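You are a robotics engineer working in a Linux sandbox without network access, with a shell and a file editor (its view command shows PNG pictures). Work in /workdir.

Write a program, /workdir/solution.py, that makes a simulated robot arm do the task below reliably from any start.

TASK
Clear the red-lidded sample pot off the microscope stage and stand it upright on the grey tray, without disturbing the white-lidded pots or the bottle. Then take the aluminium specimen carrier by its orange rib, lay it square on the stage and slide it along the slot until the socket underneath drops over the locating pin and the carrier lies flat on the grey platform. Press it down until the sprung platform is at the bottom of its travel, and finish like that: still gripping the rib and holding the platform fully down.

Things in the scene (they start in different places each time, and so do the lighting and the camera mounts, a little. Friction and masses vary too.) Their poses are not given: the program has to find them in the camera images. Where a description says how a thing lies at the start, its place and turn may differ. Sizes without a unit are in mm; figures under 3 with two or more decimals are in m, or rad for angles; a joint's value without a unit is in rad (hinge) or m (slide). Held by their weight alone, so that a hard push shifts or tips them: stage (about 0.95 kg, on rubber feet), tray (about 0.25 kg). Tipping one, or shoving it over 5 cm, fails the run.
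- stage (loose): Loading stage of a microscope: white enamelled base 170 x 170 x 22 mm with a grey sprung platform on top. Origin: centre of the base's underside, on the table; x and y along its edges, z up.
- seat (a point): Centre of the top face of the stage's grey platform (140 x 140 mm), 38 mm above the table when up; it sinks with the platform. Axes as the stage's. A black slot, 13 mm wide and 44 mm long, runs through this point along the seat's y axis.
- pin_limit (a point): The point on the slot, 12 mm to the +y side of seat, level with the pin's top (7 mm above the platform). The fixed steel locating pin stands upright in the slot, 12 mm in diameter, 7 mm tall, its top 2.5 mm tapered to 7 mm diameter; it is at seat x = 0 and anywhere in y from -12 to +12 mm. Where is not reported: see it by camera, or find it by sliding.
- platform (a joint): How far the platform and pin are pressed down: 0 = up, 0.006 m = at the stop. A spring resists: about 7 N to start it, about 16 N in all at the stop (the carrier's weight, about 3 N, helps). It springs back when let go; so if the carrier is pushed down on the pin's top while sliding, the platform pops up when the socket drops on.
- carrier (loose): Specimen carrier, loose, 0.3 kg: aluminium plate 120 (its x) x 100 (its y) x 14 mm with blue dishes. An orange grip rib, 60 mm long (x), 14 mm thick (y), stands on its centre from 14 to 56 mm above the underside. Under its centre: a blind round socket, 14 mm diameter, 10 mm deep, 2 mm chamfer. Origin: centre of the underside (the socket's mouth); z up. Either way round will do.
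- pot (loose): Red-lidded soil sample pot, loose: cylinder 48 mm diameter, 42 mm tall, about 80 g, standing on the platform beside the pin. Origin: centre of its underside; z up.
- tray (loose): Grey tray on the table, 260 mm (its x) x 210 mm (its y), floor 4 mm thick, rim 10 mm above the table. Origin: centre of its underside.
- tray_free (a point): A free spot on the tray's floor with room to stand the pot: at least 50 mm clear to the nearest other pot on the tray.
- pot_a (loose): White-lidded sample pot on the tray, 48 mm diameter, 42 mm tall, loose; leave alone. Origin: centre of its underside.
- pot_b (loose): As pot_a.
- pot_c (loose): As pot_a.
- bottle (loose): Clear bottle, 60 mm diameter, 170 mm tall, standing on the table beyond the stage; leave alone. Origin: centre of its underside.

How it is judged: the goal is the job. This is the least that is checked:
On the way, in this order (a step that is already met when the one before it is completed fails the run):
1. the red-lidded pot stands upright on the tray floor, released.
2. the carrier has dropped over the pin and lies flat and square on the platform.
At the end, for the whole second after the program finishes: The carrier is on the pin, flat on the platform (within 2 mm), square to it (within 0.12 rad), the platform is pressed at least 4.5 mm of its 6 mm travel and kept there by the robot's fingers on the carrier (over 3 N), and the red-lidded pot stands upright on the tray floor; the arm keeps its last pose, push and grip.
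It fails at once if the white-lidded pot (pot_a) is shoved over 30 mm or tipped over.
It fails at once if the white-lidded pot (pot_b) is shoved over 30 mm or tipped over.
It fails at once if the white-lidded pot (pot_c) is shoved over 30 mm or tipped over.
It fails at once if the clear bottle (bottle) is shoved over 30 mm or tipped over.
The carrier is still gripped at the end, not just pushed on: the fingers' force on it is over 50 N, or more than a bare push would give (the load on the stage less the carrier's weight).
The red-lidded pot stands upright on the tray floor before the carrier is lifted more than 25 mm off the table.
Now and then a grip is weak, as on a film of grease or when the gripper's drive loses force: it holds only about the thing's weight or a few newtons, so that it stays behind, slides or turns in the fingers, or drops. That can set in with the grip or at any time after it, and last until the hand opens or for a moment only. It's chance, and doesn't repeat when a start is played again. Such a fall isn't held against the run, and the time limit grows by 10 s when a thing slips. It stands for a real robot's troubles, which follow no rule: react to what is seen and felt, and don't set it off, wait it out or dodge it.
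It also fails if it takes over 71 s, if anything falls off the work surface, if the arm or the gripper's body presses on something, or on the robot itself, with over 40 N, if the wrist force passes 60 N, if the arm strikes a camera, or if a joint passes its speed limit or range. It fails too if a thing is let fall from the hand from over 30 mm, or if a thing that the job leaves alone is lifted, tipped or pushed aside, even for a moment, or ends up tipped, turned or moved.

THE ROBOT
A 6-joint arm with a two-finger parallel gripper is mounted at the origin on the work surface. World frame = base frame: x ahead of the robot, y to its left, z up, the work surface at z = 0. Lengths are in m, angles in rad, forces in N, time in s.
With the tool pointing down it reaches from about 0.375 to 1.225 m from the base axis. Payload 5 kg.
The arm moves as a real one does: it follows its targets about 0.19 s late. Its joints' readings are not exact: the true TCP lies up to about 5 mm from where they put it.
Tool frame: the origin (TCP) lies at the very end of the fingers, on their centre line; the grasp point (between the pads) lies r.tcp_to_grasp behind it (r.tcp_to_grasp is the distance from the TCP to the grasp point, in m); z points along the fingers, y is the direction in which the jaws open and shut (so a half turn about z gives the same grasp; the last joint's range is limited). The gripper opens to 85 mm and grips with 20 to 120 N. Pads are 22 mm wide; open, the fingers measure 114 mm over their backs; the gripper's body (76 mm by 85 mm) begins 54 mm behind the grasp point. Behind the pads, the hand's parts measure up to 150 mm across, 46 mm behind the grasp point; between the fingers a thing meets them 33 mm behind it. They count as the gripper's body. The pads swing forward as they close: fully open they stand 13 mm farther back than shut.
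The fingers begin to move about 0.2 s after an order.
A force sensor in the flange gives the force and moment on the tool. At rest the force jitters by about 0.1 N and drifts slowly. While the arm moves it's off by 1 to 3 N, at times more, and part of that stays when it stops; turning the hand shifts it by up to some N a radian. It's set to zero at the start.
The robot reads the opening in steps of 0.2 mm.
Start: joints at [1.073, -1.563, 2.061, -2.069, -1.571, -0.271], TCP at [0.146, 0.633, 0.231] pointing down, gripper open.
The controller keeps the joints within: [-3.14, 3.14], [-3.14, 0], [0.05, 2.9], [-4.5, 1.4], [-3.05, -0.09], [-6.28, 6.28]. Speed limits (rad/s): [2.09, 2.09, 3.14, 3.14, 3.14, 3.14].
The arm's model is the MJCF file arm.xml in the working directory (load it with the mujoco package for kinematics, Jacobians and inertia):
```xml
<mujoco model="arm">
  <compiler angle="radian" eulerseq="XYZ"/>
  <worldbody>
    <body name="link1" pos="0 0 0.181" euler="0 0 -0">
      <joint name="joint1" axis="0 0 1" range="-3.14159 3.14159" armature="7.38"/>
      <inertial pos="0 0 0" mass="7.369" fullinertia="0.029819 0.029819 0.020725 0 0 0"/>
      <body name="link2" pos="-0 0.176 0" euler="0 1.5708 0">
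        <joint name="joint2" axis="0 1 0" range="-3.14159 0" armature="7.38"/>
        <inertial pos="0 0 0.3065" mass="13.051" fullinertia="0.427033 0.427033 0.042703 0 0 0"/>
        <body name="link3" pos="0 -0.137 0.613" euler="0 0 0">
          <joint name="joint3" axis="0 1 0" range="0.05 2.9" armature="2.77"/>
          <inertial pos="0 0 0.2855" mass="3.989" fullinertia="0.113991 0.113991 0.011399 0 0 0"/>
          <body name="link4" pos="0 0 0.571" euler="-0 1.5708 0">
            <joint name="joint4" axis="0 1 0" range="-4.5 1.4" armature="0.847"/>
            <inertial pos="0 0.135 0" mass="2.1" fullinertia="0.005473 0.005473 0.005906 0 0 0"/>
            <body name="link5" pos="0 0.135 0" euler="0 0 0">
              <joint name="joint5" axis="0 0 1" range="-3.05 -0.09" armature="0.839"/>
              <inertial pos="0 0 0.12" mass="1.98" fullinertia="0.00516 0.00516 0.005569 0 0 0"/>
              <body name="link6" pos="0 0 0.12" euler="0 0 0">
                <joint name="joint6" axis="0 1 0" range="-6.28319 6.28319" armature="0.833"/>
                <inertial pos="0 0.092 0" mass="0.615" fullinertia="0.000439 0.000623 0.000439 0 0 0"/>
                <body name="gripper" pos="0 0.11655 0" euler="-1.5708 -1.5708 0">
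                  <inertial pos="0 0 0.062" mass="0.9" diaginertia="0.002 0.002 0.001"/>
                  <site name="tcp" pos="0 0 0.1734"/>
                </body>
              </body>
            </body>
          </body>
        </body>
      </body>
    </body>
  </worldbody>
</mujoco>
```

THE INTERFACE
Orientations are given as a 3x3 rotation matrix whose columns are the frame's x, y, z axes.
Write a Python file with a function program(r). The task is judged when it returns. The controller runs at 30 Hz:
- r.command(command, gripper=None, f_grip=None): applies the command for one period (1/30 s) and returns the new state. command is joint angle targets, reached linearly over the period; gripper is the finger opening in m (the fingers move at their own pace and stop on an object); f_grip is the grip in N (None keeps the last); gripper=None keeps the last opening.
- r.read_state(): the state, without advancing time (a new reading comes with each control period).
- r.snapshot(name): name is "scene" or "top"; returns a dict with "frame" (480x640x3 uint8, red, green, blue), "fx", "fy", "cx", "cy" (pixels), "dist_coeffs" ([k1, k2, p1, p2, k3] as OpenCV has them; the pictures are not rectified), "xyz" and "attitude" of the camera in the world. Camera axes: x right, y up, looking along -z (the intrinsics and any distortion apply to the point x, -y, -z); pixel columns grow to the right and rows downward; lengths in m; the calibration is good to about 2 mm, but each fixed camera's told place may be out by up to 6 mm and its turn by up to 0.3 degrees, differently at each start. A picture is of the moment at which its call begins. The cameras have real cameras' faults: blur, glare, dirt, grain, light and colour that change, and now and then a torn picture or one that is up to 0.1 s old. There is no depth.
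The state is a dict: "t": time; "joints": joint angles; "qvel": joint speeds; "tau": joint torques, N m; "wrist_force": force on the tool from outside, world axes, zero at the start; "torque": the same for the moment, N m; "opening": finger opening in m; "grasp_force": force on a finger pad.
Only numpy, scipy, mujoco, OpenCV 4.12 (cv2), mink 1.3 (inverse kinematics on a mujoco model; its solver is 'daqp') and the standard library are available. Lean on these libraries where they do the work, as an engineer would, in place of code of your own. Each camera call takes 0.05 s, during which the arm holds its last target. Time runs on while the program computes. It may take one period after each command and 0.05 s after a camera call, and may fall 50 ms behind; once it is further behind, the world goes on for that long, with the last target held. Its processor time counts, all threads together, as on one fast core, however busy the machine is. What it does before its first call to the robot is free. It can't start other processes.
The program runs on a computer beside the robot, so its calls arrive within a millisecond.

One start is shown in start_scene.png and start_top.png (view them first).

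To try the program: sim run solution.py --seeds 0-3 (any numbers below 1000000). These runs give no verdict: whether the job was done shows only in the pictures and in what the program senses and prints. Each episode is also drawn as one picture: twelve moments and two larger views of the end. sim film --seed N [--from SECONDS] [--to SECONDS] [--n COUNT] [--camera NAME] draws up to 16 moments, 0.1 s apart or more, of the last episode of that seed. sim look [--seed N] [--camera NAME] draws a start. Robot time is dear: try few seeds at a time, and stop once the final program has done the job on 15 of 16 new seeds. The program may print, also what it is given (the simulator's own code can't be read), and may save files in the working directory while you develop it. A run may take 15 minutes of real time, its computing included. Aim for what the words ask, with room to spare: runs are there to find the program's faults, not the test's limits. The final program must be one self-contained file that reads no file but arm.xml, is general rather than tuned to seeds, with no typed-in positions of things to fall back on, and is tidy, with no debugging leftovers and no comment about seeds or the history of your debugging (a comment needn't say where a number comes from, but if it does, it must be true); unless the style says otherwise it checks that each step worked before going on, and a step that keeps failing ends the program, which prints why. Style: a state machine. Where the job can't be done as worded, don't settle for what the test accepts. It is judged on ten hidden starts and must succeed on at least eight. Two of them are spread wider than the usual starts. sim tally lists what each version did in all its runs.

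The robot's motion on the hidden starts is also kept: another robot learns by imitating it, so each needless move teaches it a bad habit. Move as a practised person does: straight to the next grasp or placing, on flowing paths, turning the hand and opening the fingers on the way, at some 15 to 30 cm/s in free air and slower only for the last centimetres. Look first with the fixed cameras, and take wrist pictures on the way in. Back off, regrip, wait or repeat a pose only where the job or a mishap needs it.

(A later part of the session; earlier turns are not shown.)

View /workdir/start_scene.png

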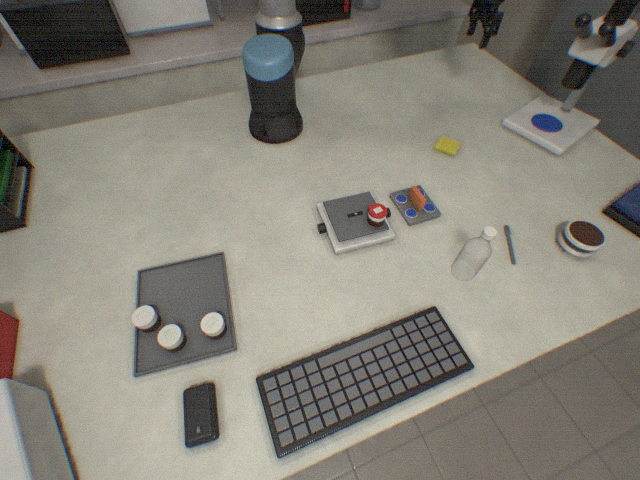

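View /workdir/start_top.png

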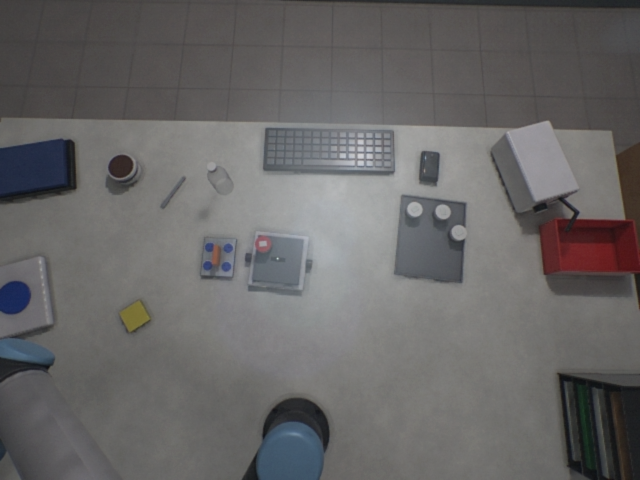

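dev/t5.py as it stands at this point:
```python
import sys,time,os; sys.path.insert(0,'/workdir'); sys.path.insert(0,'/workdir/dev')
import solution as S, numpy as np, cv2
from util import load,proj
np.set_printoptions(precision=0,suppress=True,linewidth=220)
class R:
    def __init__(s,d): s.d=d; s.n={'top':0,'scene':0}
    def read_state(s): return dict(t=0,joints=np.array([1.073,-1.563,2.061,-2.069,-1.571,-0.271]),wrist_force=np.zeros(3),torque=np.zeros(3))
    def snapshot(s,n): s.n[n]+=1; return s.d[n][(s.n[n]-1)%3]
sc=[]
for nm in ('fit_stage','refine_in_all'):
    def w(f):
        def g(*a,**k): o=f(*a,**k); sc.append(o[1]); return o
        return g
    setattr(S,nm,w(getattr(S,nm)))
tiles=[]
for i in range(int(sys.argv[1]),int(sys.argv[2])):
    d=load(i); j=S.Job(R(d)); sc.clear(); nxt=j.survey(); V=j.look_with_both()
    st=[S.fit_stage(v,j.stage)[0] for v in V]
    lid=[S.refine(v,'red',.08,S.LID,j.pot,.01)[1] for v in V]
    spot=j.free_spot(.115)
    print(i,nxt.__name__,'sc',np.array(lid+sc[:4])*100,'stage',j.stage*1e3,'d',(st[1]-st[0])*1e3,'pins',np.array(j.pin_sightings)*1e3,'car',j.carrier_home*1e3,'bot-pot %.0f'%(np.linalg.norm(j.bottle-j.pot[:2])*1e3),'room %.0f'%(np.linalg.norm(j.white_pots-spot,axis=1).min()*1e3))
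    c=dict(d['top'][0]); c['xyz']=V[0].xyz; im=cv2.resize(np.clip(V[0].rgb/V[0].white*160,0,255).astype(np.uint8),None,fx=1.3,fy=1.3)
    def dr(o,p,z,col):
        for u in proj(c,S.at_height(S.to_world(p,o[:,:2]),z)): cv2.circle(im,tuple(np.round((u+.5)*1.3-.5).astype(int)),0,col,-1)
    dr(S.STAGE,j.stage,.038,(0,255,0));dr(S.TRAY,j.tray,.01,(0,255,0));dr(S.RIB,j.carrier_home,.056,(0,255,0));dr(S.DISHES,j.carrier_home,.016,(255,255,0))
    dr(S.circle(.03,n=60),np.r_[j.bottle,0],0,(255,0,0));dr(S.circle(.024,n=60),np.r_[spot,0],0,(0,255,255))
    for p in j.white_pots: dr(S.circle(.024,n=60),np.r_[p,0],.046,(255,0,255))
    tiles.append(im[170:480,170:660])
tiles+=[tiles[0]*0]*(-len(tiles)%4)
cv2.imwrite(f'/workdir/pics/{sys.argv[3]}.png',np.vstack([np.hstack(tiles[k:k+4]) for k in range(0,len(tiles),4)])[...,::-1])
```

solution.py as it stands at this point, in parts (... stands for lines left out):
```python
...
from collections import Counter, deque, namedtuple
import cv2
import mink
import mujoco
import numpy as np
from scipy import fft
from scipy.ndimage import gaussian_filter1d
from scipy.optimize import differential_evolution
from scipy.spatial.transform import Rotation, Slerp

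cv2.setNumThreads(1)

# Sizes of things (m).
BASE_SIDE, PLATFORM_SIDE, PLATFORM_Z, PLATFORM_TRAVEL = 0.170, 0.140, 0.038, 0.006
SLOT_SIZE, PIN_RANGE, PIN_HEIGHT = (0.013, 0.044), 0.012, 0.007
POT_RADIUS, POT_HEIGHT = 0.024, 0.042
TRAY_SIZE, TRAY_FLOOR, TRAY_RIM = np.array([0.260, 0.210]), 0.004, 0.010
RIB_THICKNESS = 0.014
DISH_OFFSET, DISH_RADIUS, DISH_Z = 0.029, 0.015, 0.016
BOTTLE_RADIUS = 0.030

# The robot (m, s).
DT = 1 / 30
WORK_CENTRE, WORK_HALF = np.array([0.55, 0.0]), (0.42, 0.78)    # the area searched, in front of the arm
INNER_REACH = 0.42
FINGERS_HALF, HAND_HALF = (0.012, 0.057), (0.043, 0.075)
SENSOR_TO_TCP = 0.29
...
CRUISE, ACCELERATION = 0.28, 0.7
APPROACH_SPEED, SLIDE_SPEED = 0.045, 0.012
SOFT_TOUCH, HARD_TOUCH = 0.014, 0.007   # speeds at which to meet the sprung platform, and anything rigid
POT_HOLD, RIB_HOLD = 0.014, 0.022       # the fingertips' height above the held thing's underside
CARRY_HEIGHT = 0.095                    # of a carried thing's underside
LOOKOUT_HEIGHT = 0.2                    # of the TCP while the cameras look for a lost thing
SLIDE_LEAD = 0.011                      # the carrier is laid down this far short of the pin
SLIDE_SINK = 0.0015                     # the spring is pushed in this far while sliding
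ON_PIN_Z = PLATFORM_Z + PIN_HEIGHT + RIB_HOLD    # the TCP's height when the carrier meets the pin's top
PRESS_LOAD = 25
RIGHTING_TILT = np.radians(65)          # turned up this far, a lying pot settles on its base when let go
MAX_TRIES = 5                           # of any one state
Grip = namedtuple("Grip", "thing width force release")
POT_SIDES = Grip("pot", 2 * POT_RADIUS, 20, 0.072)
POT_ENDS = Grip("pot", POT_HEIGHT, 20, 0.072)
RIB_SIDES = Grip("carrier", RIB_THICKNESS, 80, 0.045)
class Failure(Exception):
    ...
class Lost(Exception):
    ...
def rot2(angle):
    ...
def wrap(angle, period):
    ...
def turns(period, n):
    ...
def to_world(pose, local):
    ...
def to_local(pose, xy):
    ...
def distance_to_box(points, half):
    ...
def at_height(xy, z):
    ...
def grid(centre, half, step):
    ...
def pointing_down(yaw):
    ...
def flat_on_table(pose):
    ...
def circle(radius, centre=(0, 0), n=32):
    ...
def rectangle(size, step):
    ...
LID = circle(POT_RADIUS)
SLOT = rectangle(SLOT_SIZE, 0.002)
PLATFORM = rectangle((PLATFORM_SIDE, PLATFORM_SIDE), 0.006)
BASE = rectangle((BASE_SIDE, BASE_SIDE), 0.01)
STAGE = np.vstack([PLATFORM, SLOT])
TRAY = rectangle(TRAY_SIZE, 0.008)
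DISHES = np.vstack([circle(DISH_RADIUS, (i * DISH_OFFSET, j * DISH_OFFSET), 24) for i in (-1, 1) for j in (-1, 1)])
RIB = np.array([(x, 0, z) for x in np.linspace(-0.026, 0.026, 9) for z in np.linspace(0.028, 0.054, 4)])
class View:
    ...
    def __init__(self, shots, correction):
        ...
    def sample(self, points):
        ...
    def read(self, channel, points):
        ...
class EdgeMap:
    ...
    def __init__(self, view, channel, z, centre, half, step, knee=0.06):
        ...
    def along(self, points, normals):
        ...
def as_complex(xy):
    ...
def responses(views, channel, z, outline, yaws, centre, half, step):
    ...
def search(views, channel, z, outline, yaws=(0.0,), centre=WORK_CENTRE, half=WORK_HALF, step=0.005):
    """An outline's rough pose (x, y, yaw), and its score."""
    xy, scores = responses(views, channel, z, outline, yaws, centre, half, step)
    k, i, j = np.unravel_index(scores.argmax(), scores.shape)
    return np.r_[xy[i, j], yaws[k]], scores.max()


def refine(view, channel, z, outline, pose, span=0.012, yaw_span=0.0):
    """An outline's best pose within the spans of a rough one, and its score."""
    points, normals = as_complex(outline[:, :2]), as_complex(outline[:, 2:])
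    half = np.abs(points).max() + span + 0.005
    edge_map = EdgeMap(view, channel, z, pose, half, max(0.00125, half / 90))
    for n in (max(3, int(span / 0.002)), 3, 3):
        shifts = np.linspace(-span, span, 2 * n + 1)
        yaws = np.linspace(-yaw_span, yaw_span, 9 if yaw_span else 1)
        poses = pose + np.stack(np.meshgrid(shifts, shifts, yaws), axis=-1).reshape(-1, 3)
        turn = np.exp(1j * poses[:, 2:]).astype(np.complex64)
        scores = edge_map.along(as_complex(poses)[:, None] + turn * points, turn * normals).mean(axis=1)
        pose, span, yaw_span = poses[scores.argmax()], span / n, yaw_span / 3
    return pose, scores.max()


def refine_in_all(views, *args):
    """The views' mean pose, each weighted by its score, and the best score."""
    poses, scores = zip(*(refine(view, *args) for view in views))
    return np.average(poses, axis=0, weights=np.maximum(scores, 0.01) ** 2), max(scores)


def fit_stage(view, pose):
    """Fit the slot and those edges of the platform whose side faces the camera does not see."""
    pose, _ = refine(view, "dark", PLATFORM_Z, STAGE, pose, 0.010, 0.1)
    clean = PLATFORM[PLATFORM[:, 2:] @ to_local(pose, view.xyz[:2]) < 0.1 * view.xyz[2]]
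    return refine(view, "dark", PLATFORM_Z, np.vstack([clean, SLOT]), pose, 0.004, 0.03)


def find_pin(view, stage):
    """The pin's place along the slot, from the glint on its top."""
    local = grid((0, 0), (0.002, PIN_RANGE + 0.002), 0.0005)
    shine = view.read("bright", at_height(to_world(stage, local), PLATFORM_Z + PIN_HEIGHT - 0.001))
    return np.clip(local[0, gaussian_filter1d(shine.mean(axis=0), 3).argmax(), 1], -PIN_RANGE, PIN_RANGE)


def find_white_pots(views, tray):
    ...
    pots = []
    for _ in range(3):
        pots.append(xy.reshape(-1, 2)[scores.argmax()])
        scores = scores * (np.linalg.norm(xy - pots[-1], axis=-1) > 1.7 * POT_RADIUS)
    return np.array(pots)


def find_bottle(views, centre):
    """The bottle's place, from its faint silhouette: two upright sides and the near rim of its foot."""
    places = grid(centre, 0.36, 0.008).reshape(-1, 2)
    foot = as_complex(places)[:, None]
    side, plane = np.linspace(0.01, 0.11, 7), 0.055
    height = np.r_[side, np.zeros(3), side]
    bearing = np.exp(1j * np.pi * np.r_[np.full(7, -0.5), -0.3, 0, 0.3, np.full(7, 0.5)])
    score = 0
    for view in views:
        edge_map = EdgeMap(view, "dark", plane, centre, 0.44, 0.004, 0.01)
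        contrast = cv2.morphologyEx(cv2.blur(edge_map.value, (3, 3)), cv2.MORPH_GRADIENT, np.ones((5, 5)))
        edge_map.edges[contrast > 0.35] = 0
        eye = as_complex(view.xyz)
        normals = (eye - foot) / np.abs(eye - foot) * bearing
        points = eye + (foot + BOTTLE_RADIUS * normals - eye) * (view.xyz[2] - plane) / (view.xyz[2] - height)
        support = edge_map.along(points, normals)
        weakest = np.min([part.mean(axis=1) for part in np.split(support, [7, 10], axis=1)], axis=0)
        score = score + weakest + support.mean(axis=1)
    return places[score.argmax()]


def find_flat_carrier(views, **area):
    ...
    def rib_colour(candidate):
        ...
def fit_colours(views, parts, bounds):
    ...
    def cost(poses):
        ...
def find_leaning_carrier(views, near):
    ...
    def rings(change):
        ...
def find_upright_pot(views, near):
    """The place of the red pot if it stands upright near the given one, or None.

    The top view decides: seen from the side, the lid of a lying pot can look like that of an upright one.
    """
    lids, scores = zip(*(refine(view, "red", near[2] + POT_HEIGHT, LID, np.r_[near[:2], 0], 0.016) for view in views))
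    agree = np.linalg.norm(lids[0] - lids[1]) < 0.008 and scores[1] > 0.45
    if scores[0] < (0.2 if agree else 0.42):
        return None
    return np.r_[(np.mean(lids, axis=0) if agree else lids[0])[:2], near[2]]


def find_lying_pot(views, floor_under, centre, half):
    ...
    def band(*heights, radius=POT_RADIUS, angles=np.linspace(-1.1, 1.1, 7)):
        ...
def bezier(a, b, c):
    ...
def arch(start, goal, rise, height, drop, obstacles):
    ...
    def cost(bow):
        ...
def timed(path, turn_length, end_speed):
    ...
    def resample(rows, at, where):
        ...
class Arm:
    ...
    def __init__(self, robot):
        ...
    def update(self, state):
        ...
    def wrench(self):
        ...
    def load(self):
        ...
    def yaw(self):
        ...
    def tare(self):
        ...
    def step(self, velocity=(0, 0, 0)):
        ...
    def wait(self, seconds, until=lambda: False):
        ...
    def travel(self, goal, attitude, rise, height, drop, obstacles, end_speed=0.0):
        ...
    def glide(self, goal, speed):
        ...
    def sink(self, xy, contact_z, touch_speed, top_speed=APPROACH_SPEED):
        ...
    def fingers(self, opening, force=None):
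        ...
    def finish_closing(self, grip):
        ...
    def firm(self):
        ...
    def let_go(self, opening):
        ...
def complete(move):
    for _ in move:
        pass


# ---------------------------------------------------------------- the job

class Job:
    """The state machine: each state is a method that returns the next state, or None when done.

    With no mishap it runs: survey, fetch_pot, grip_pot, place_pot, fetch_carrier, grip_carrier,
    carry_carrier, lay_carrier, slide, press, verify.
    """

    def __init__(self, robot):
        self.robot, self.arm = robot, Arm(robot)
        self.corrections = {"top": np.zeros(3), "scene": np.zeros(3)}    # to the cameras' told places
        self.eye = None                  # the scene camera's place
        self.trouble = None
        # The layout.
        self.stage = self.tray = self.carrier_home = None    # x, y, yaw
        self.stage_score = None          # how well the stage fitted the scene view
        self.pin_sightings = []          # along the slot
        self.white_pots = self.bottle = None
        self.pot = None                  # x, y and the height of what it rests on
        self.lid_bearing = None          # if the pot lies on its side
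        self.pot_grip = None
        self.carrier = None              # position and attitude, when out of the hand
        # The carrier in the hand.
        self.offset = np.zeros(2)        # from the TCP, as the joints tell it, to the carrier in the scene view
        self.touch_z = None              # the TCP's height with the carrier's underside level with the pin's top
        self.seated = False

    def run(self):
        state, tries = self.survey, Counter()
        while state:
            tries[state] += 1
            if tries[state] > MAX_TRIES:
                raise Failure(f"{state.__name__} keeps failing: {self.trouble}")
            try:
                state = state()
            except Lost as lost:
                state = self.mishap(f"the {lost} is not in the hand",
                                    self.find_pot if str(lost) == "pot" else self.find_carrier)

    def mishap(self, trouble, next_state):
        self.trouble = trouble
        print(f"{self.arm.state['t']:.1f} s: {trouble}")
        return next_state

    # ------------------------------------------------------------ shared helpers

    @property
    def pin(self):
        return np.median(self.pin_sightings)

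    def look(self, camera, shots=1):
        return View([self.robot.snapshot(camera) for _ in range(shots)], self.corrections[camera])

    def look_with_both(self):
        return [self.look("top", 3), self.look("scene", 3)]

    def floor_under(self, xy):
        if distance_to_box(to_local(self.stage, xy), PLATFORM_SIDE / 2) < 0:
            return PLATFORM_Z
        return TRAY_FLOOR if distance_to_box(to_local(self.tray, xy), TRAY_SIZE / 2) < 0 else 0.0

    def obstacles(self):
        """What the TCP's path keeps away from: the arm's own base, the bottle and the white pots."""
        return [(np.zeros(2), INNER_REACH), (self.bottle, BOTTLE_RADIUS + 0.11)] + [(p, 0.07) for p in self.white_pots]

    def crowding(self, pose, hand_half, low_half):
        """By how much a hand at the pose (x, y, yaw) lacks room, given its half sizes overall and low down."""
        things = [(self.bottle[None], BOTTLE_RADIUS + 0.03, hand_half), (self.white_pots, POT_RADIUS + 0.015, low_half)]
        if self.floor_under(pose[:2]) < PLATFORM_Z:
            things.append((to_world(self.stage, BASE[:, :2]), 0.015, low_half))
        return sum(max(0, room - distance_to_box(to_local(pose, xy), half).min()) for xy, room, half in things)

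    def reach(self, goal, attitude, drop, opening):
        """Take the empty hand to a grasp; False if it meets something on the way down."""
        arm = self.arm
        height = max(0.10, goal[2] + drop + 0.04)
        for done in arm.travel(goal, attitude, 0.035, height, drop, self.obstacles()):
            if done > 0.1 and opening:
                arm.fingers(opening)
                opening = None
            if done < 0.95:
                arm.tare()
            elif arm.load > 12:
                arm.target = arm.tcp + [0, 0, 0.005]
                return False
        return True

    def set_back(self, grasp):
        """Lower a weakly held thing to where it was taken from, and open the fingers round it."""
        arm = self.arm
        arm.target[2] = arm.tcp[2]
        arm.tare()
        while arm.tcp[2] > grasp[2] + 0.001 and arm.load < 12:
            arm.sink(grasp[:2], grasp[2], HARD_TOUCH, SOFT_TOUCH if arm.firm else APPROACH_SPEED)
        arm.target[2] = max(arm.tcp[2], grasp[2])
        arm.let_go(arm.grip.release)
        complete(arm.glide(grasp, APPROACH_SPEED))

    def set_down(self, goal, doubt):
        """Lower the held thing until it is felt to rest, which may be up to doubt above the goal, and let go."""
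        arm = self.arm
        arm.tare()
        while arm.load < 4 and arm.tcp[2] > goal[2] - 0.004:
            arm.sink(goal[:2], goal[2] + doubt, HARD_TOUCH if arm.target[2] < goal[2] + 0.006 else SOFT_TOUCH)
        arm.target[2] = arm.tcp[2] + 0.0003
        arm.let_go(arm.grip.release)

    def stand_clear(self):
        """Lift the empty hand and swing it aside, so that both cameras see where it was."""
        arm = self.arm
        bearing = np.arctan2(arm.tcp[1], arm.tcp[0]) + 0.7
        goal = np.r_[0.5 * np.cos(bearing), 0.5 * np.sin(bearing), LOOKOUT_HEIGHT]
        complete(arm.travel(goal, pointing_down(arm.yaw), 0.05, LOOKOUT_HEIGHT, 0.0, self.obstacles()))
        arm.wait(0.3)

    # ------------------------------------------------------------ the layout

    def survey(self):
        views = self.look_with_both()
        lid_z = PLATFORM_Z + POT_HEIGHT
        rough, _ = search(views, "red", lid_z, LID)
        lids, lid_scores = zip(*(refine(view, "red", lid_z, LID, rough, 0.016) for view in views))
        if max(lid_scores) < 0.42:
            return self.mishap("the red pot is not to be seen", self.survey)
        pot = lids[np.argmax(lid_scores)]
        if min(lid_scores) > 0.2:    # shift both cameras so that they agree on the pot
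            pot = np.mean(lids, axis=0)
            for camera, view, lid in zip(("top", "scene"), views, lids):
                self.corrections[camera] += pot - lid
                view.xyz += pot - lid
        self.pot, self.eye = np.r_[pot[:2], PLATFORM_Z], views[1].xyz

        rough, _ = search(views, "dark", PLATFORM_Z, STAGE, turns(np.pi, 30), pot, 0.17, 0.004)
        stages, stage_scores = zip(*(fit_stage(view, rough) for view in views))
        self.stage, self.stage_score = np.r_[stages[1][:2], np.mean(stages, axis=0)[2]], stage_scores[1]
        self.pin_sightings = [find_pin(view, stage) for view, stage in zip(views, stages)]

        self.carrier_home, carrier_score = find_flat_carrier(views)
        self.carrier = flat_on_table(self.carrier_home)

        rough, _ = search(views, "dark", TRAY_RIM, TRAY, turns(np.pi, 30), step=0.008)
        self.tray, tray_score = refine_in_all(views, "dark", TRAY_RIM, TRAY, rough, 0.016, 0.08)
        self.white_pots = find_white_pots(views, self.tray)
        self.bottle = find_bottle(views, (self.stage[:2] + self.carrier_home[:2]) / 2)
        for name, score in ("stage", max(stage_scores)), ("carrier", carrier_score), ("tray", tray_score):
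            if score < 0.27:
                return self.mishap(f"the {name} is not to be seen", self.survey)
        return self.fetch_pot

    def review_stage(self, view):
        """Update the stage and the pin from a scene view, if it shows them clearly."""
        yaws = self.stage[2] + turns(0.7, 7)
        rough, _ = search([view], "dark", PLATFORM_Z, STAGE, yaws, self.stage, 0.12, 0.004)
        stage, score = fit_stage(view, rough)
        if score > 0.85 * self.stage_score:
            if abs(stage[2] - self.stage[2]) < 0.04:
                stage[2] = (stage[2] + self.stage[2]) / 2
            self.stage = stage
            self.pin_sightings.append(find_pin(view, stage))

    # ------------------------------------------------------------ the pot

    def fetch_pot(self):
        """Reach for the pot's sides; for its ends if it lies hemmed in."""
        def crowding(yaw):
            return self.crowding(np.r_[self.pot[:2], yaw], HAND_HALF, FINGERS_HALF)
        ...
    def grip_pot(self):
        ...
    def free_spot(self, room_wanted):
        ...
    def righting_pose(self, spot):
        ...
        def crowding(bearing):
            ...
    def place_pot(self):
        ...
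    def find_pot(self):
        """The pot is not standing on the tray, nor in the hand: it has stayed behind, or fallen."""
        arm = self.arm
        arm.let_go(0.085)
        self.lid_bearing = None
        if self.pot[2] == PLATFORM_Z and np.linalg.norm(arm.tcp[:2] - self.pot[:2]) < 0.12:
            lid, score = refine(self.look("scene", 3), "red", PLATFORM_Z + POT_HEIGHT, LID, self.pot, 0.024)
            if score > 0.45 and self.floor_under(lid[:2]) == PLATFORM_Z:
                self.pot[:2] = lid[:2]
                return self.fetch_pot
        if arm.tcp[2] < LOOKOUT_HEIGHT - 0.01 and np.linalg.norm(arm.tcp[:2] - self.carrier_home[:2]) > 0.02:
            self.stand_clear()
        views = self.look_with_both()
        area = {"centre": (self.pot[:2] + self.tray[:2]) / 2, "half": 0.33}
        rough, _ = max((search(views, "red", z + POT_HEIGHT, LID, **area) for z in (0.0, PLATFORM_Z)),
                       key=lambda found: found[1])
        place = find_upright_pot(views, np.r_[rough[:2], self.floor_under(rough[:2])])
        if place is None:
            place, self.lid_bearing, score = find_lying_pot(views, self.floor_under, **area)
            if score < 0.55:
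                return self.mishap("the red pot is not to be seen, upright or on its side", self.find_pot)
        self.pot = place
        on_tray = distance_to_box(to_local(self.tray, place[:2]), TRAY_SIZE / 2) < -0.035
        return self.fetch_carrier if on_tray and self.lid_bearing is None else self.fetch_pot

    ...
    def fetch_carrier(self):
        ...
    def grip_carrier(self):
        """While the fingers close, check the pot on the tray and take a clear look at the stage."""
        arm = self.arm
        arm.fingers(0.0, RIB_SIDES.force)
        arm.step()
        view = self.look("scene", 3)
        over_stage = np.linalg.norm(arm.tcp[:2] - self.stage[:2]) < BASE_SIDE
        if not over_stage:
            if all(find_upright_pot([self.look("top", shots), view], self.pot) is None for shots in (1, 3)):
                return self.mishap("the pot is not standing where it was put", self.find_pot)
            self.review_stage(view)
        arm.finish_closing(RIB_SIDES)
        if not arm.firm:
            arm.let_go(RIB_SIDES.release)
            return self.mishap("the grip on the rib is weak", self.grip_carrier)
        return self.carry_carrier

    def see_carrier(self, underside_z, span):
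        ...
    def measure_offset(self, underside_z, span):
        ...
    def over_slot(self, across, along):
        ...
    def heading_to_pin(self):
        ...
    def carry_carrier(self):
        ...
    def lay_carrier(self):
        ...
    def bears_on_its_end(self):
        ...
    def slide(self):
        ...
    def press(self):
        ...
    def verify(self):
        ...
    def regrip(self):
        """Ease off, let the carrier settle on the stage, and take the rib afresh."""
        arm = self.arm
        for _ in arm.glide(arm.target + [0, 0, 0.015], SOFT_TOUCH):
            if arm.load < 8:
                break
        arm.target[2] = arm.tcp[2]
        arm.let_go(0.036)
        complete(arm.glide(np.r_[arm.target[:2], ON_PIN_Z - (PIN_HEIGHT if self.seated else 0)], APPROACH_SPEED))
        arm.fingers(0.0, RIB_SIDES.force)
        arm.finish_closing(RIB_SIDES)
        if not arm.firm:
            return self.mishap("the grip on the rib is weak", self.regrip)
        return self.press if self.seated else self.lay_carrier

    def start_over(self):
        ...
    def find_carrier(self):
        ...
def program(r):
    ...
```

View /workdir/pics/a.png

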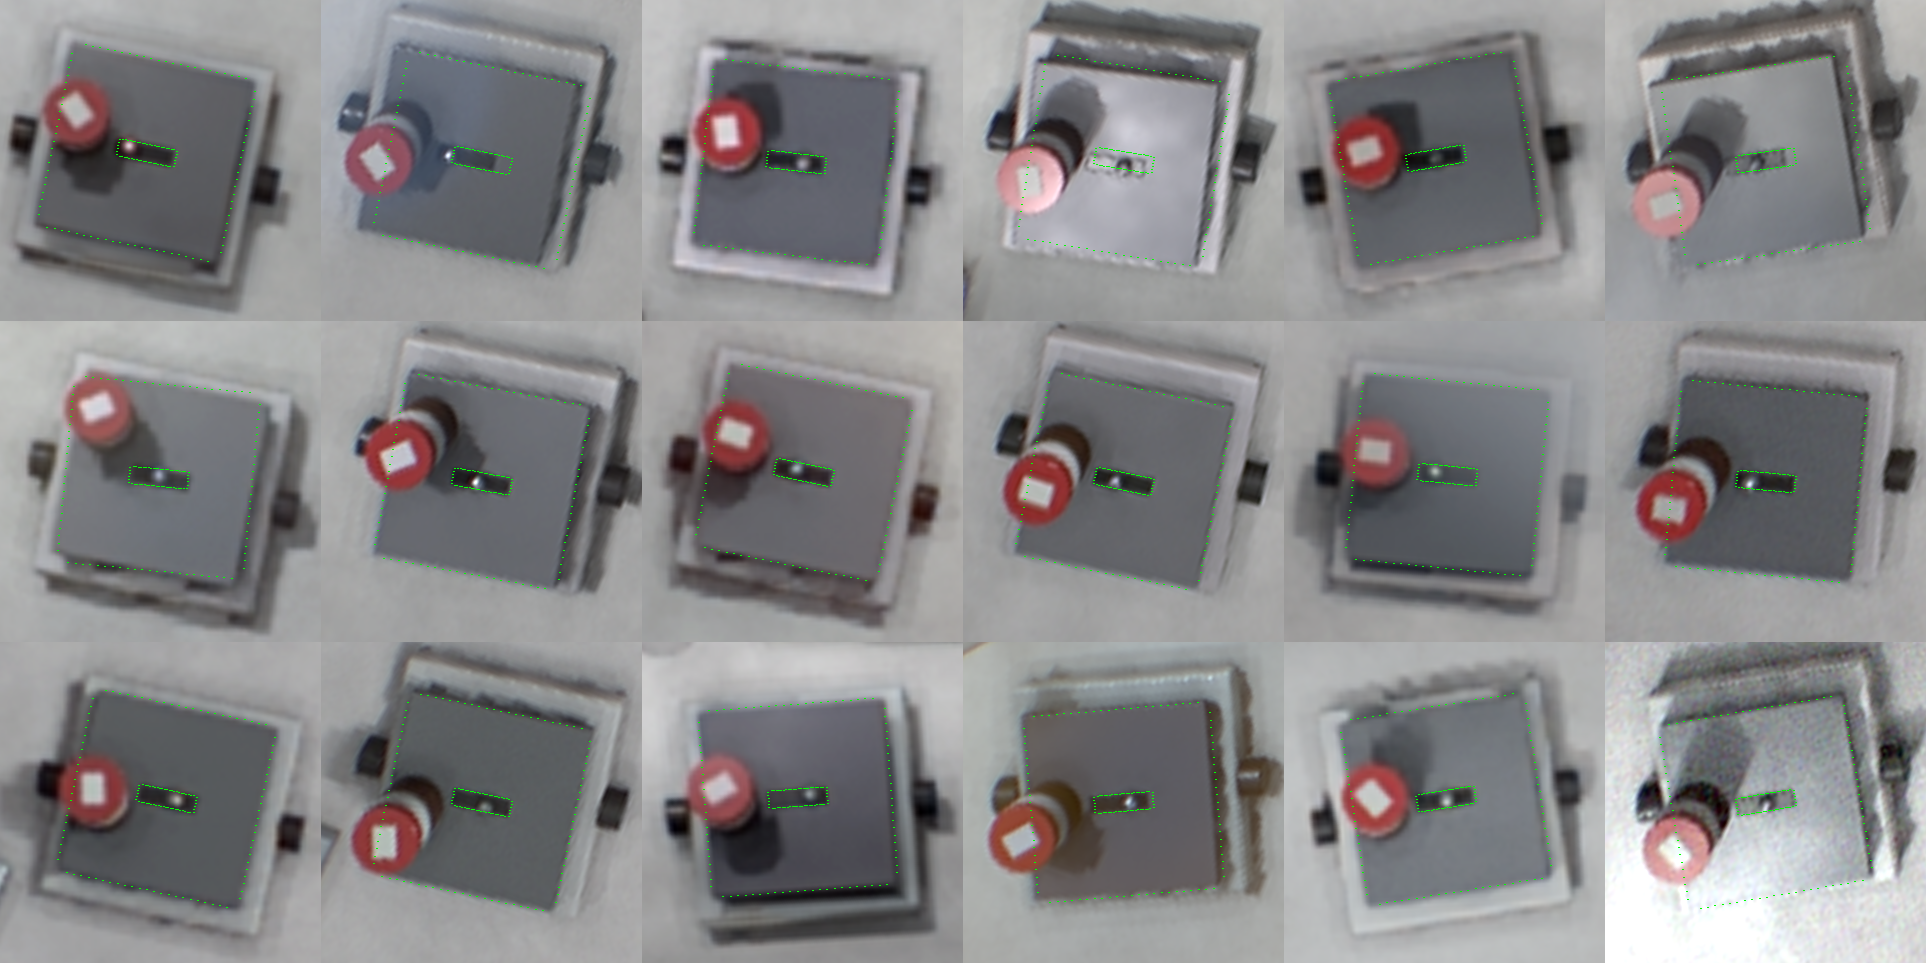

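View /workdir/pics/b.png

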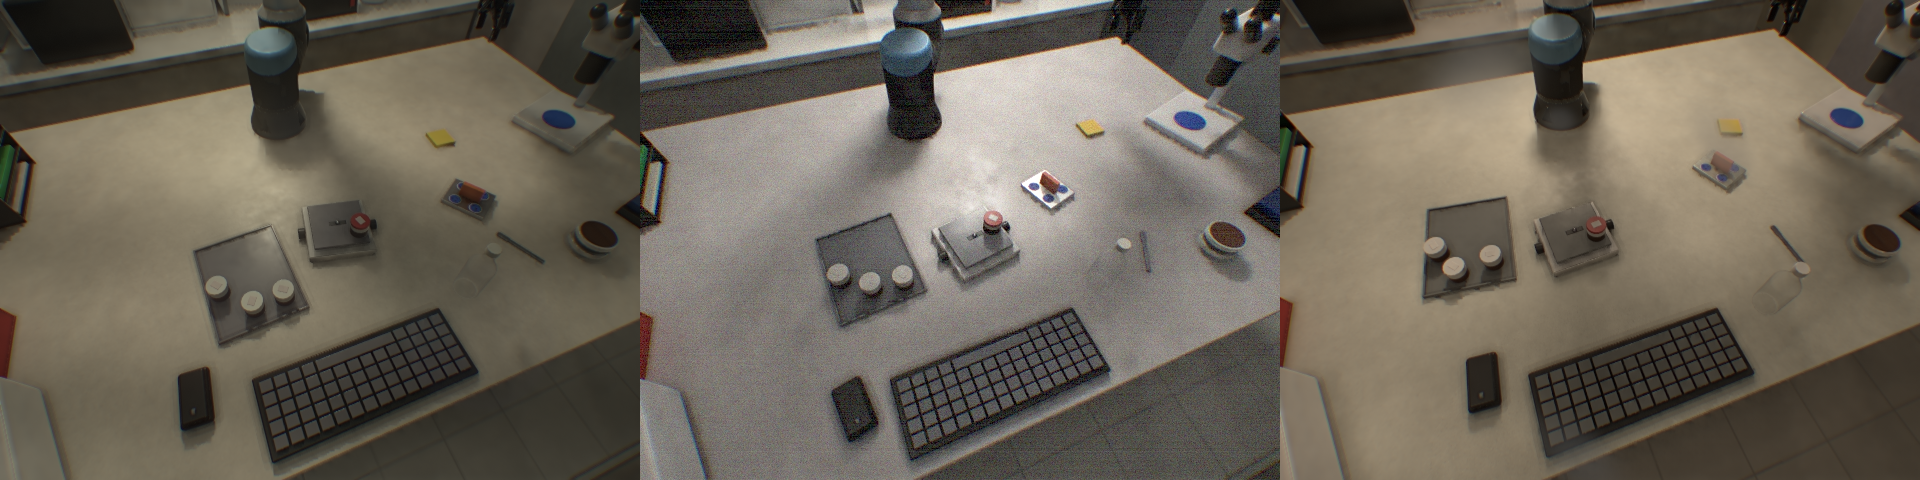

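```bash
cd /workdir; python - <<'E'
s=open('solution.py').read()
def rep(a,b):
    global s
    assert s.count(a)==1,(s.count(a),a)
    s=s.replace(a,b)
def between(a,b,new):
    global s
    i=s.index(a); j=s.index(b,i); s=s[:i]+new+s[j:]
rep("POT_RADIUS, POT_HEIGHT = 0.024, 0.042\n","POT_RADIUS, POT_HEIGHT = 0.024, 0.042\nLID_Z = 0.038    # the middle of the red lid's side, above the pot's underside\n")
rep("BOTTLE_RADIUS = 0.030","BOTTLE_RADIUS, BOTTLE_HEIGHT, CAP_RADIUS = 0.030, 0.170, 0.015")
between("def refine(view","def refine_in_all(",'''def fit_outlines(sights, channel, z, pose, span, yaw_span):
    """The pose within the spans of a rough one that best fits all (view, outline) pairs, and each one's score."""
    half = np.linalg.norm(sights[0][1][:, :2], axis=1).max() + span + 0.005
    models = [(EdgeMap(view, channel, z, pose, half, max(0.00125, half / 90)),
               as_complex(outline[:, :2]), as_complex(outline[:, 2:])) for view, outline in sights]
    for n in (max(3, int(span / 0.002)), 3, 3):
        shifts = np.linspace(-span, span, 2 * n + 1)
        yaws = np.linspace(-yaw_span, yaw_span, 9 if yaw_span else 1)
        poses = pose + np.stack(np.meshgrid(shifts, shifts, yaws), axis=-1).reshape(-1, 3)
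        turn = np.exp(1j * poses[:, 2:]).astype(np.complex64)
        scores = np.array([edge_map.along(as_complex(poses)[:, None] + turn * points, turn * normals).mean(axis=1)
                           for edge_map, points, normals in models])
        best = scores.sum(axis=0).argmax()
        pose, span, yaw_span = poses[best], span / n, yaw_span / 3
    return pose, scores[:, best]


def refine(view, channel, z, outline, pose, span, yaw_span=0.0):
    """An outline's best pose in one view, and its score."""
    pose, scores = fit_outlines([(view, outline)], channel, z, pose, span, yaw_span)
    return pose, scores[0]


''')
between("def fit_stage(","def find_pin(",'''def stage_outline(view, pose):
    """The slot and the platform's edges. The platform is darker than what lies round it, but not than its sides."""
    slant = PLATFORM[:, 2:] @ to_local(pose, view.xyz[:2]) / view.xyz[2]
    return np.vstack([SLOT, PLATFORM[slant < 0.1], PLATFORM[slant > 0.35] * [1, 1, -1, -1]])


def find_stage(views, yaws, centre, half):
    """The stage's pose as the scene camera sees it, the pin's sightings, and the best view's score."""
    rough, _ = search(views, "dark", PLATFORM_Z, STAGE, yaws, centre, half, 0.004)
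    sights = [(view, stage_outline(view, rough)) for view in views]
    joint, _ = fit_outlines(sights, "dark", PLATFORM_Z, rough, 0.008, 0.1)
    poses, scores = zip(*(refine(view, "dark", PLATFORM_Z, outline, joint, 0.002) for view, outline in sights))
    clear = np.array(scores) >= min(0.3, max(scores))
    pins = [find_pin(view, pose) for view, pose, usable in zip(views, poses, clear) if usable]
    return poses[1] if clear[1] else joint, pins, max(scores)


''')
between("def find_bottle(","    foot = as_complex",'''def find_bottle(views, stage):
    """The bottle's place beyond the stage, from its cap and its faint silhouette: two sides and the foot's rim."""
    centre = stage[:2] * (1 + 0.15 / np.linalg.norm(stage[:2]))
    places, cap = responses(views, "bright", BOTTLE_HEIGHT, circle(CAP_RADIUS), [0.0], centre, 0.42, 0.004)
    places, cap = places[::2, ::2], cv2.dilate(cap[0], np.ones((3, 3)))[::2, ::2]
    beyond = np.linalg.norm(places, axis=-1) > np.linalg.norm(stage[:2])
    beyond &= distance_to_box(to_local(stage, places), BASE_SIDE / 2) > 0.02
    places, score = places[beyond], 3 * cap[beyond]
''')
rep("    score = 0\n    for view in views:\n        edge_map = EdgeMap(view, \"dark\", plane, centre, 0.44,","    for view in views:\n        edge_map = EdgeMap(view, \"dark\", plane, centre, 0.48,")
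rep('near[2] + POT_HEIGHT, LID','near[2] + LID_Z, LID')
rep("lid_z = PLATFORM_Z + POT_HEIGHT","lid_z = PLATFORM_Z + LID_Z")
rep('"red", PLATFORM_Z + POT_HEIGHT, LID','"red", PLATFORM_Z + LID_Z, LID')
rep('"red", z + POT_HEIGHT, LID','"red", z + LID_Z, LID')
between('        rough, _ = search(views, "dark", PLATFORM_Z, STAGE, turns(np.pi, 30), pot','        self.carrier_home, carrier_score','''        self.stage, self.pin_sightings, stage_score = find_stage(views, turns(np.pi, 30), pot, 0.17)
''')
rep('("stage", max(stage_scores))','("stage", stage_score)')
rep("find_bottle(views, (self.stage[:2] + self.carrier_home[:2]) / 2)","find_bottle(views, self.stage)")
rep("        self.stage_score = None          # how well the stage fitted the scene view\n","")
between("    def review_stage(","    # ------------------------------------------------------------ the pot",'''    def review_stage(self, views):
        """Update the stage and the pin, if the views show them clearly."""
        stage, pins, score = find_stage(views, self.stage[2] + turns(0.7, 7), self.stage, 0.12)
        if score > 0.38:
            if abs(stage[2] - self.stage[2]) < 0.04:
                stage[2] = (stage[2] + self.stage[2]) / 2
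            self.stage = stage
            self.pin_sightings += pins

''')
between('        view = self.look("scene", 3)\n        over_stage','        arm.finish_closing(RIB_SIDES)','''        if np.linalg.norm(arm.tcp[:2] - self.stage[:2]) > 0.15:    # else the arm hides the stage and the tray
            views = self.look_with_both()
            if find_upright_pot(views, self.pot) is None:
                return self.mishap("the pot is not standing where it was put", self.find_pot)
            self.review_stage(views)
''')
open('solution.py','w').write(s)
t=open('dev/t5.py').read()
t=t.replace("for nm in ('fit_stage','refine_in_all'):","fo=S.fit_outlines; rec=[]\ndef fo2(si,ch,z,*a):\n    o=fo(si,ch,z,*a)\n    if ch=='dark' and z==.038: rec.append(o)\n    return o\nS.fit_outlines=fo2\nfor nm in ('refine_in_all',):")
t=t.replace("sc.clear(); nxt=j.survey();","sc.clear(); rec.clear(); t0=time.process_time(); nxt=j.survey(); t0=time.process_time()-t0;")
t=t.replace("st=[S.fit_stage(v,j.stage)[0] for v in V]","st=[rec[1][0],rec[2][0]]; sc[:0]=[rec[1][1][0],rec[2][1][0]]")
t=t.replace("'car',j.carrier_home*1e3,","'bottle',j.bottle*1e3,'t %.2f'%t0,")
t=t.replace("    tiles.append(im[170:480,170:660])","""    tiles.append(im[170:480,170:660])
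    g=S.grid(j.stage,.1,.0009)[::-1,::-1]; v=V[1]
    im=np.clip(v.sample(S.at_height(g,.038))/v.white*160,0,255).astype(np.uint8)
    for p in S.to_world(j.stage,np.vstack([S.STAGE[:,:2],[[.01,j.pin],[.011,j.pin],[.012,j.pin],[.013,j.pin]]])):
        u=np.round((g[0,0]-p)/.0009).astype(int); im[u[0]:u[0]+1,u[1]:u[1]+2]=(0,255,0)
    T2.append(im)""").replace("tiles=[]","tiles=[];T2=[]")
t+="cv2.imwrite('/workdir/pics/b.png',np.vstack([np.hstack(T2[k:k+8]) for k in range(0,len(T2),8)])[...,::-1])\n"
open('dev/t5.py','w').write(t)
E
python dev/t5.py 0 48 a
```

View /workdir/pics/b.png

```text
0 fetch_pot sc [66. 70. 43. 43. 37. 59.] stage [ 657. -104. -246.] d [ 1. -3.  0.] pins [2. 5.] bottle [762. 252.] t 0.55 bot-pot 319 room 116
1 fetch_pot sc [66. 65. 44. 37. 48. 65.] stage [599. 138. 226.] d [ 1. -1.  0.] pins [0. 0.] bottle [805. 240.] t 0.64 bot-pot 237 room 116
2 fetch_pot sc [64. 65. 48. 46. 52. 65.] stage [ 633.   88. -198.] d [ 0. -2.  0.] pins [-5. -4.] bottle [721. 241.] t 0.50 bot-pot 127 room 118
3 fetch_pot sc [59. 74. 50. 42. 38. 58.] stage [608. -55.  52.] d [0. 1. 0.] pins [10.  7.] bottle [793. 216.] t 0.54 bot-pot 310 room 117
4 fetch_pot sc [66. 73. 43. 51. 54. 65.] stage [ 649.  -85. -209.] d [ 2. -2.  0.] pins [8. 8.] bottle [786. 212.] t 0.60 bot-pot 278 room 116
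5 fetch_pot sc [64. 71. 44. 50. 42. 63.] stage [665.  19. -99.] d [ 1. -1.  0.] pins [-8. -8.] bottle [755. 227.] t 0.64 bot-pot 195 room 119
6 fetch_pot sc [69. 71. 41. 42. 54. 63.] stage [605.  84. -57.] d [1. 0. 0.] pins [4. 2.] bottle [742. 229.] t 0.57 bot-pot 141 room 120
7 fetch_pot sc [65. 75. 48. 42. 55. 66.] stage [ 587.  -45. -138.] d [-0.  0.  0.] pins [9. 8.] bottle [765. 187.] t 0.54 bot-pot 259 room 115
8 fetch_pot sc [69. 75. 36. 45. 51. 60.] stage [534.  70. 140.] d [1. 0. 0.] pins [-12. -12.] bottle [734. 245.] t 0.36 bot-pot 221 room 116
9 fetch_pot sc [60. 65. 37. 47. 46. 61.] stage [512.  72. 135.] d [1. 1. 0.] pins [ -7. -10.] bottle [752. 233.] t 0.34 bot-pot 257 room 152
10 fetch_pot sc [64. 36. 46. 40. 51. 61.] stage [ 533.   64. -173.] d [-1. -2.  0.] pins [-5.  0.] bottle [798. 198.] t 0.31 bot-pot 270 room 119
11 fetch_pot sc [55. 74. 35. 48. 45. 55.] stage [ 564.  -83. -231.] d [1. 1. 0.] pins [10.  8.] bottle [708. 243.] t 0.58 bot-pot 315 room 116
12 fetch_pot sc [65. 69. 50. 38. 48. 64.] stage [ 483.    0. -162.] d [-1.  0.  0.] pins [6. 7.] bottle [725. 237.] t 0.55 bot-pot 310 room 157
13 fetch_pot sc [57. 72. 41. 47. 49. 63.] stage [ 534.   65. -119.] d [-1. -2.  0.] pins [10. 12.] bottle [759. 191.] t 0.53 bot-pot 258 room 148
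14 fetch_pot sc [63. 76. 47. 43. 51. 62.] stage [566. -92. 187.] d [-0. -1.  0.] pins [-2. -2.] bottle [702. 240.] t 0.59 bot-pot 313 room 131
15 fetch_pot sc [61. 76. 47. 42. 56. 68.] stage [ 588.   16. -229.] d [-0. -1.  0.] pins [-4. -2.] bottle [790. 200.] t 0.55 bot-pot 234 room 115
16 fetch_pot sc [65. 69. 46. 28. 53. 59.] stage [568.  82. -77.] d [0. 0. 0.] pins [-12.] bottle [760. 188.] t 0.45 bot-pot 191 room 115
17 fetch_pot sc [66. 61. 49. 45. 48. 66.] stage [582.  79. -66.] d [ 1. -2.  0.] pins [6. 6.] bottle [791. 207.] t 0.50 bot-pot 239 room 116
18 fetch_pot sc [64. 66. 46. 38. 56. 62.] stage [ 514.    9. -198.] d [ 1. -1.  0.] pins [-2. -1.] bottle [ 708. -248.] t 0.38 bot-pot 334 room 115
19 fetch_pot sc [57. 73. 44. 46. 53. 61.] stage [ 601.   56. -204.] d [1. 3. 0.] pins [-9. -5.] bottle [778. 241.] t 0.33 bot-pot 225 room 120
20 fetch_pot sc [65. 70. 45. 45. 57. 65.] stage [490. -91.  14.] d [2. 1. 0.] pins [3. 1.] bottle [778. 189.] t 0.33 bot-pot 378 room 118
21 fetch_pot sc [57. 62. 43. 37. 55. 65.] stage [ 604.   -7. -207.] d [ 0. -1.  0.] pins [12. 12.] bottle [758. 235.] t 0.32 bot-pot 236 room 117
22 fetch_pot sc [54. 65. 43. 37. 50. 65.] stage [649. 101.  69.] d [-1. -2.  0.] pins [-10. -10.] bottle [801. 208.] t 0.32 bot-pot 168 room 116
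23 fetch_pot sc [59. 75. 44. 46. 50. 62.] stage [ 530.   12. -196.] d [-3. -1.  0.] pins [5. 5.] bottle [788. 275.] t 0.50 bot-pot 322 room 115
24 fetch_pot sc [68. 73. 50. 46. 52. 63.] stage [442. -78.   4.] d [-1. -0.  0.] pins [8. 8.] bottle [746. 292.] t 0.30 bot-pot 440 room 149
25 fetch_pot sc [62. 76. 45. 39. 50. 58.] stage [625. -28. -63.] d [-1. -1.  0.] pins [-11. -10.] bottle [795. 201.] t 0.44 bot-pot 270 room 115
26 fetch_pot sc [69. 71. 47. 43. 59. 64.] stage [549.  19. 107.] d [2. 0. 0.] pins [ 0. -1.] bottle [751. 244.] t 0.38 bot-pot 256 room 116
27 fetch_pot sc [68. 76. 47. 30. 56. 59.] stage [612. 110. -88.] d [-0.  0.  0.] pins [-7.] bottle [764. 204.] t 0.51 bot-pot 127 room 118
28 fetch_pot sc [62. 77. 47. 40. 57. 58.] stage [ 610.   74. -234.] d [-2. -1.  0.] pins [-2.  0.] bottle [771. 240.] t 0.55 bot-pot 213 room 115
29 fetch_pot sc [67. 69. 49. 41. 45. 66.] stage [ 507.  -49. -116.] d [-2.  0.  0.] pins [ -8. -10.] bottle [733. 181.] t 0.49 bot-pot 305 room 117
30 fetch_pot sc [65. 72. 45. 37. 55. 64.] stage [503.   1.  41.] d [-1.  1.  0.] pins [-7. -5.] bottle [801. 229.] t 0.56 bot-pot 333 room 117
31 fetch_pot sc [66. 73. 47. 44. 55. 65.] stage [482. -32. -14.] d [ 1. -1.  0.] pins [10. 10.] bottle [764. 274.] t 0.64 bot-pot 375 room 118
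32 fetch_pot sc [58. 65. 40. 48. 32. 63.] stage [639.  35. -85.] d [ 1. -2.  0.] pins [9. 9.] bottle [729. 239.] t 0.52 bot-pot 170 room 116
33 fetch_pot sc [68. 47. 34. 13. 55. 63.] stage [ 627.   47. 1411.] d [0. 3. 0.] pins [8.] bottle [764. 254.] t 0.50 bot-pot 233 room 119
34 fetch_pot sc [63. 76. 50. 30. 51. 62.] stage [470.  93.  77.] d [-2.  1.  0.] pins [-2.] bottle [773. 270.] t 0.57 bot-pot 334 room 119
35 fetch_pot sc [67. 67. 47. 42. 60. 67.] stage [460.  26. 212.] d [0. 0. 0.] pins [8. 6.] bottle [781. 246.] t 0.53 bot-pot 403 room 142
36 fetch_pot sc [60. 75. 46. 42. 55. 63.] stage [524.  27. -49.] d [-1. -1.  0.] pins [-7. -6.] bottle [718. 183.] t 0.54 bot-pot 209 room 152
37 fetch_pot sc [58. 77. 43. 49. 43. 62.] stage [520. -52. 105.] d [-0. -1.  0.] pins [-5. -6.] bottle [730. 169.] t 0.55 bot-pot 286 room 117
38 fetch_pot sc [64. 70. 51. 35. 52. 65.] stage [489. -74.  60.] d [ 0. -1.  0.] pins [-4. -2.] bottle [722. 244.] t 0.51 bot-pot 339 room 118
39 fetch_pot sc [55. 76. 29. 42. 52. 66.] stage [509.  80. -96.] d [-2.  0.  0.] pins [10.] bottle [781. 219.] t 0.54 bot-pot 277 room 120
40 fetch_pot sc [65. 61. 44. 43. 44. 62.] stage [ 567.   15. -215.] d [ 2. -1.  0.] pins [6. 4.] bottle [769. 247.] t 0.62 bot-pot 257 room 120
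41 fetch_pot sc [60. 76. 40. 41. 52. 64.] stage [533. 155. 162.] d [ 0. -2.  0.] pins [-7. -6.] bottle [761. 233.] t 0.55 bot-pot 213 room 117
42 fetch_pot sc [64. 76. 45. 37. 58. 55.] stage [ 510. -101.  105.] d [-0. -3.  0.] pins [-12. -10.] bottle [757. 202.] t 0.56 bot-pot 379 room 119
43 fetch_pot sc [69. 47. 49. 42. 52. 63.] stage [549.  13. 163.] d [ 1. -1.  0.] pins [-0. -0.] bottle [719. 197.] t 0.45 bot-pot 219 room 116
44 fetch_pot sc [59. 67. 41. 43. 41. 59.] stage [579. -15. 234.] d [-1.  1.  0.] pins [8. 6.] bottle [781. 218.] t 0.55 bot-pot 303 room 116
45 fetch_pot sc [66. 55. 44. 46. 55. 55.] stage [546.  -4. 163.] d [0. 0. 0.] pins [-0. -2.] bottle [756. 231.] t 0.50 bot-pot 286 room 117
46 fetch_pot sc [70. 60. 53. 40. 57. 62.] stage [ 512. -110.   71.] d [ 1. -1.  0.] pins [0. 0.] bottle [823. 247.] t 0.32 bot-pot 419 room 117
47 fetch_pot sc [53. 73. 42. 43. 48. 59.] stage [ 576.  103. -198.] d [ 0. -2.  0.] pins [-0.  2.] bottle [823. 261.] t 0.37 bot-pot 238 room 118
```

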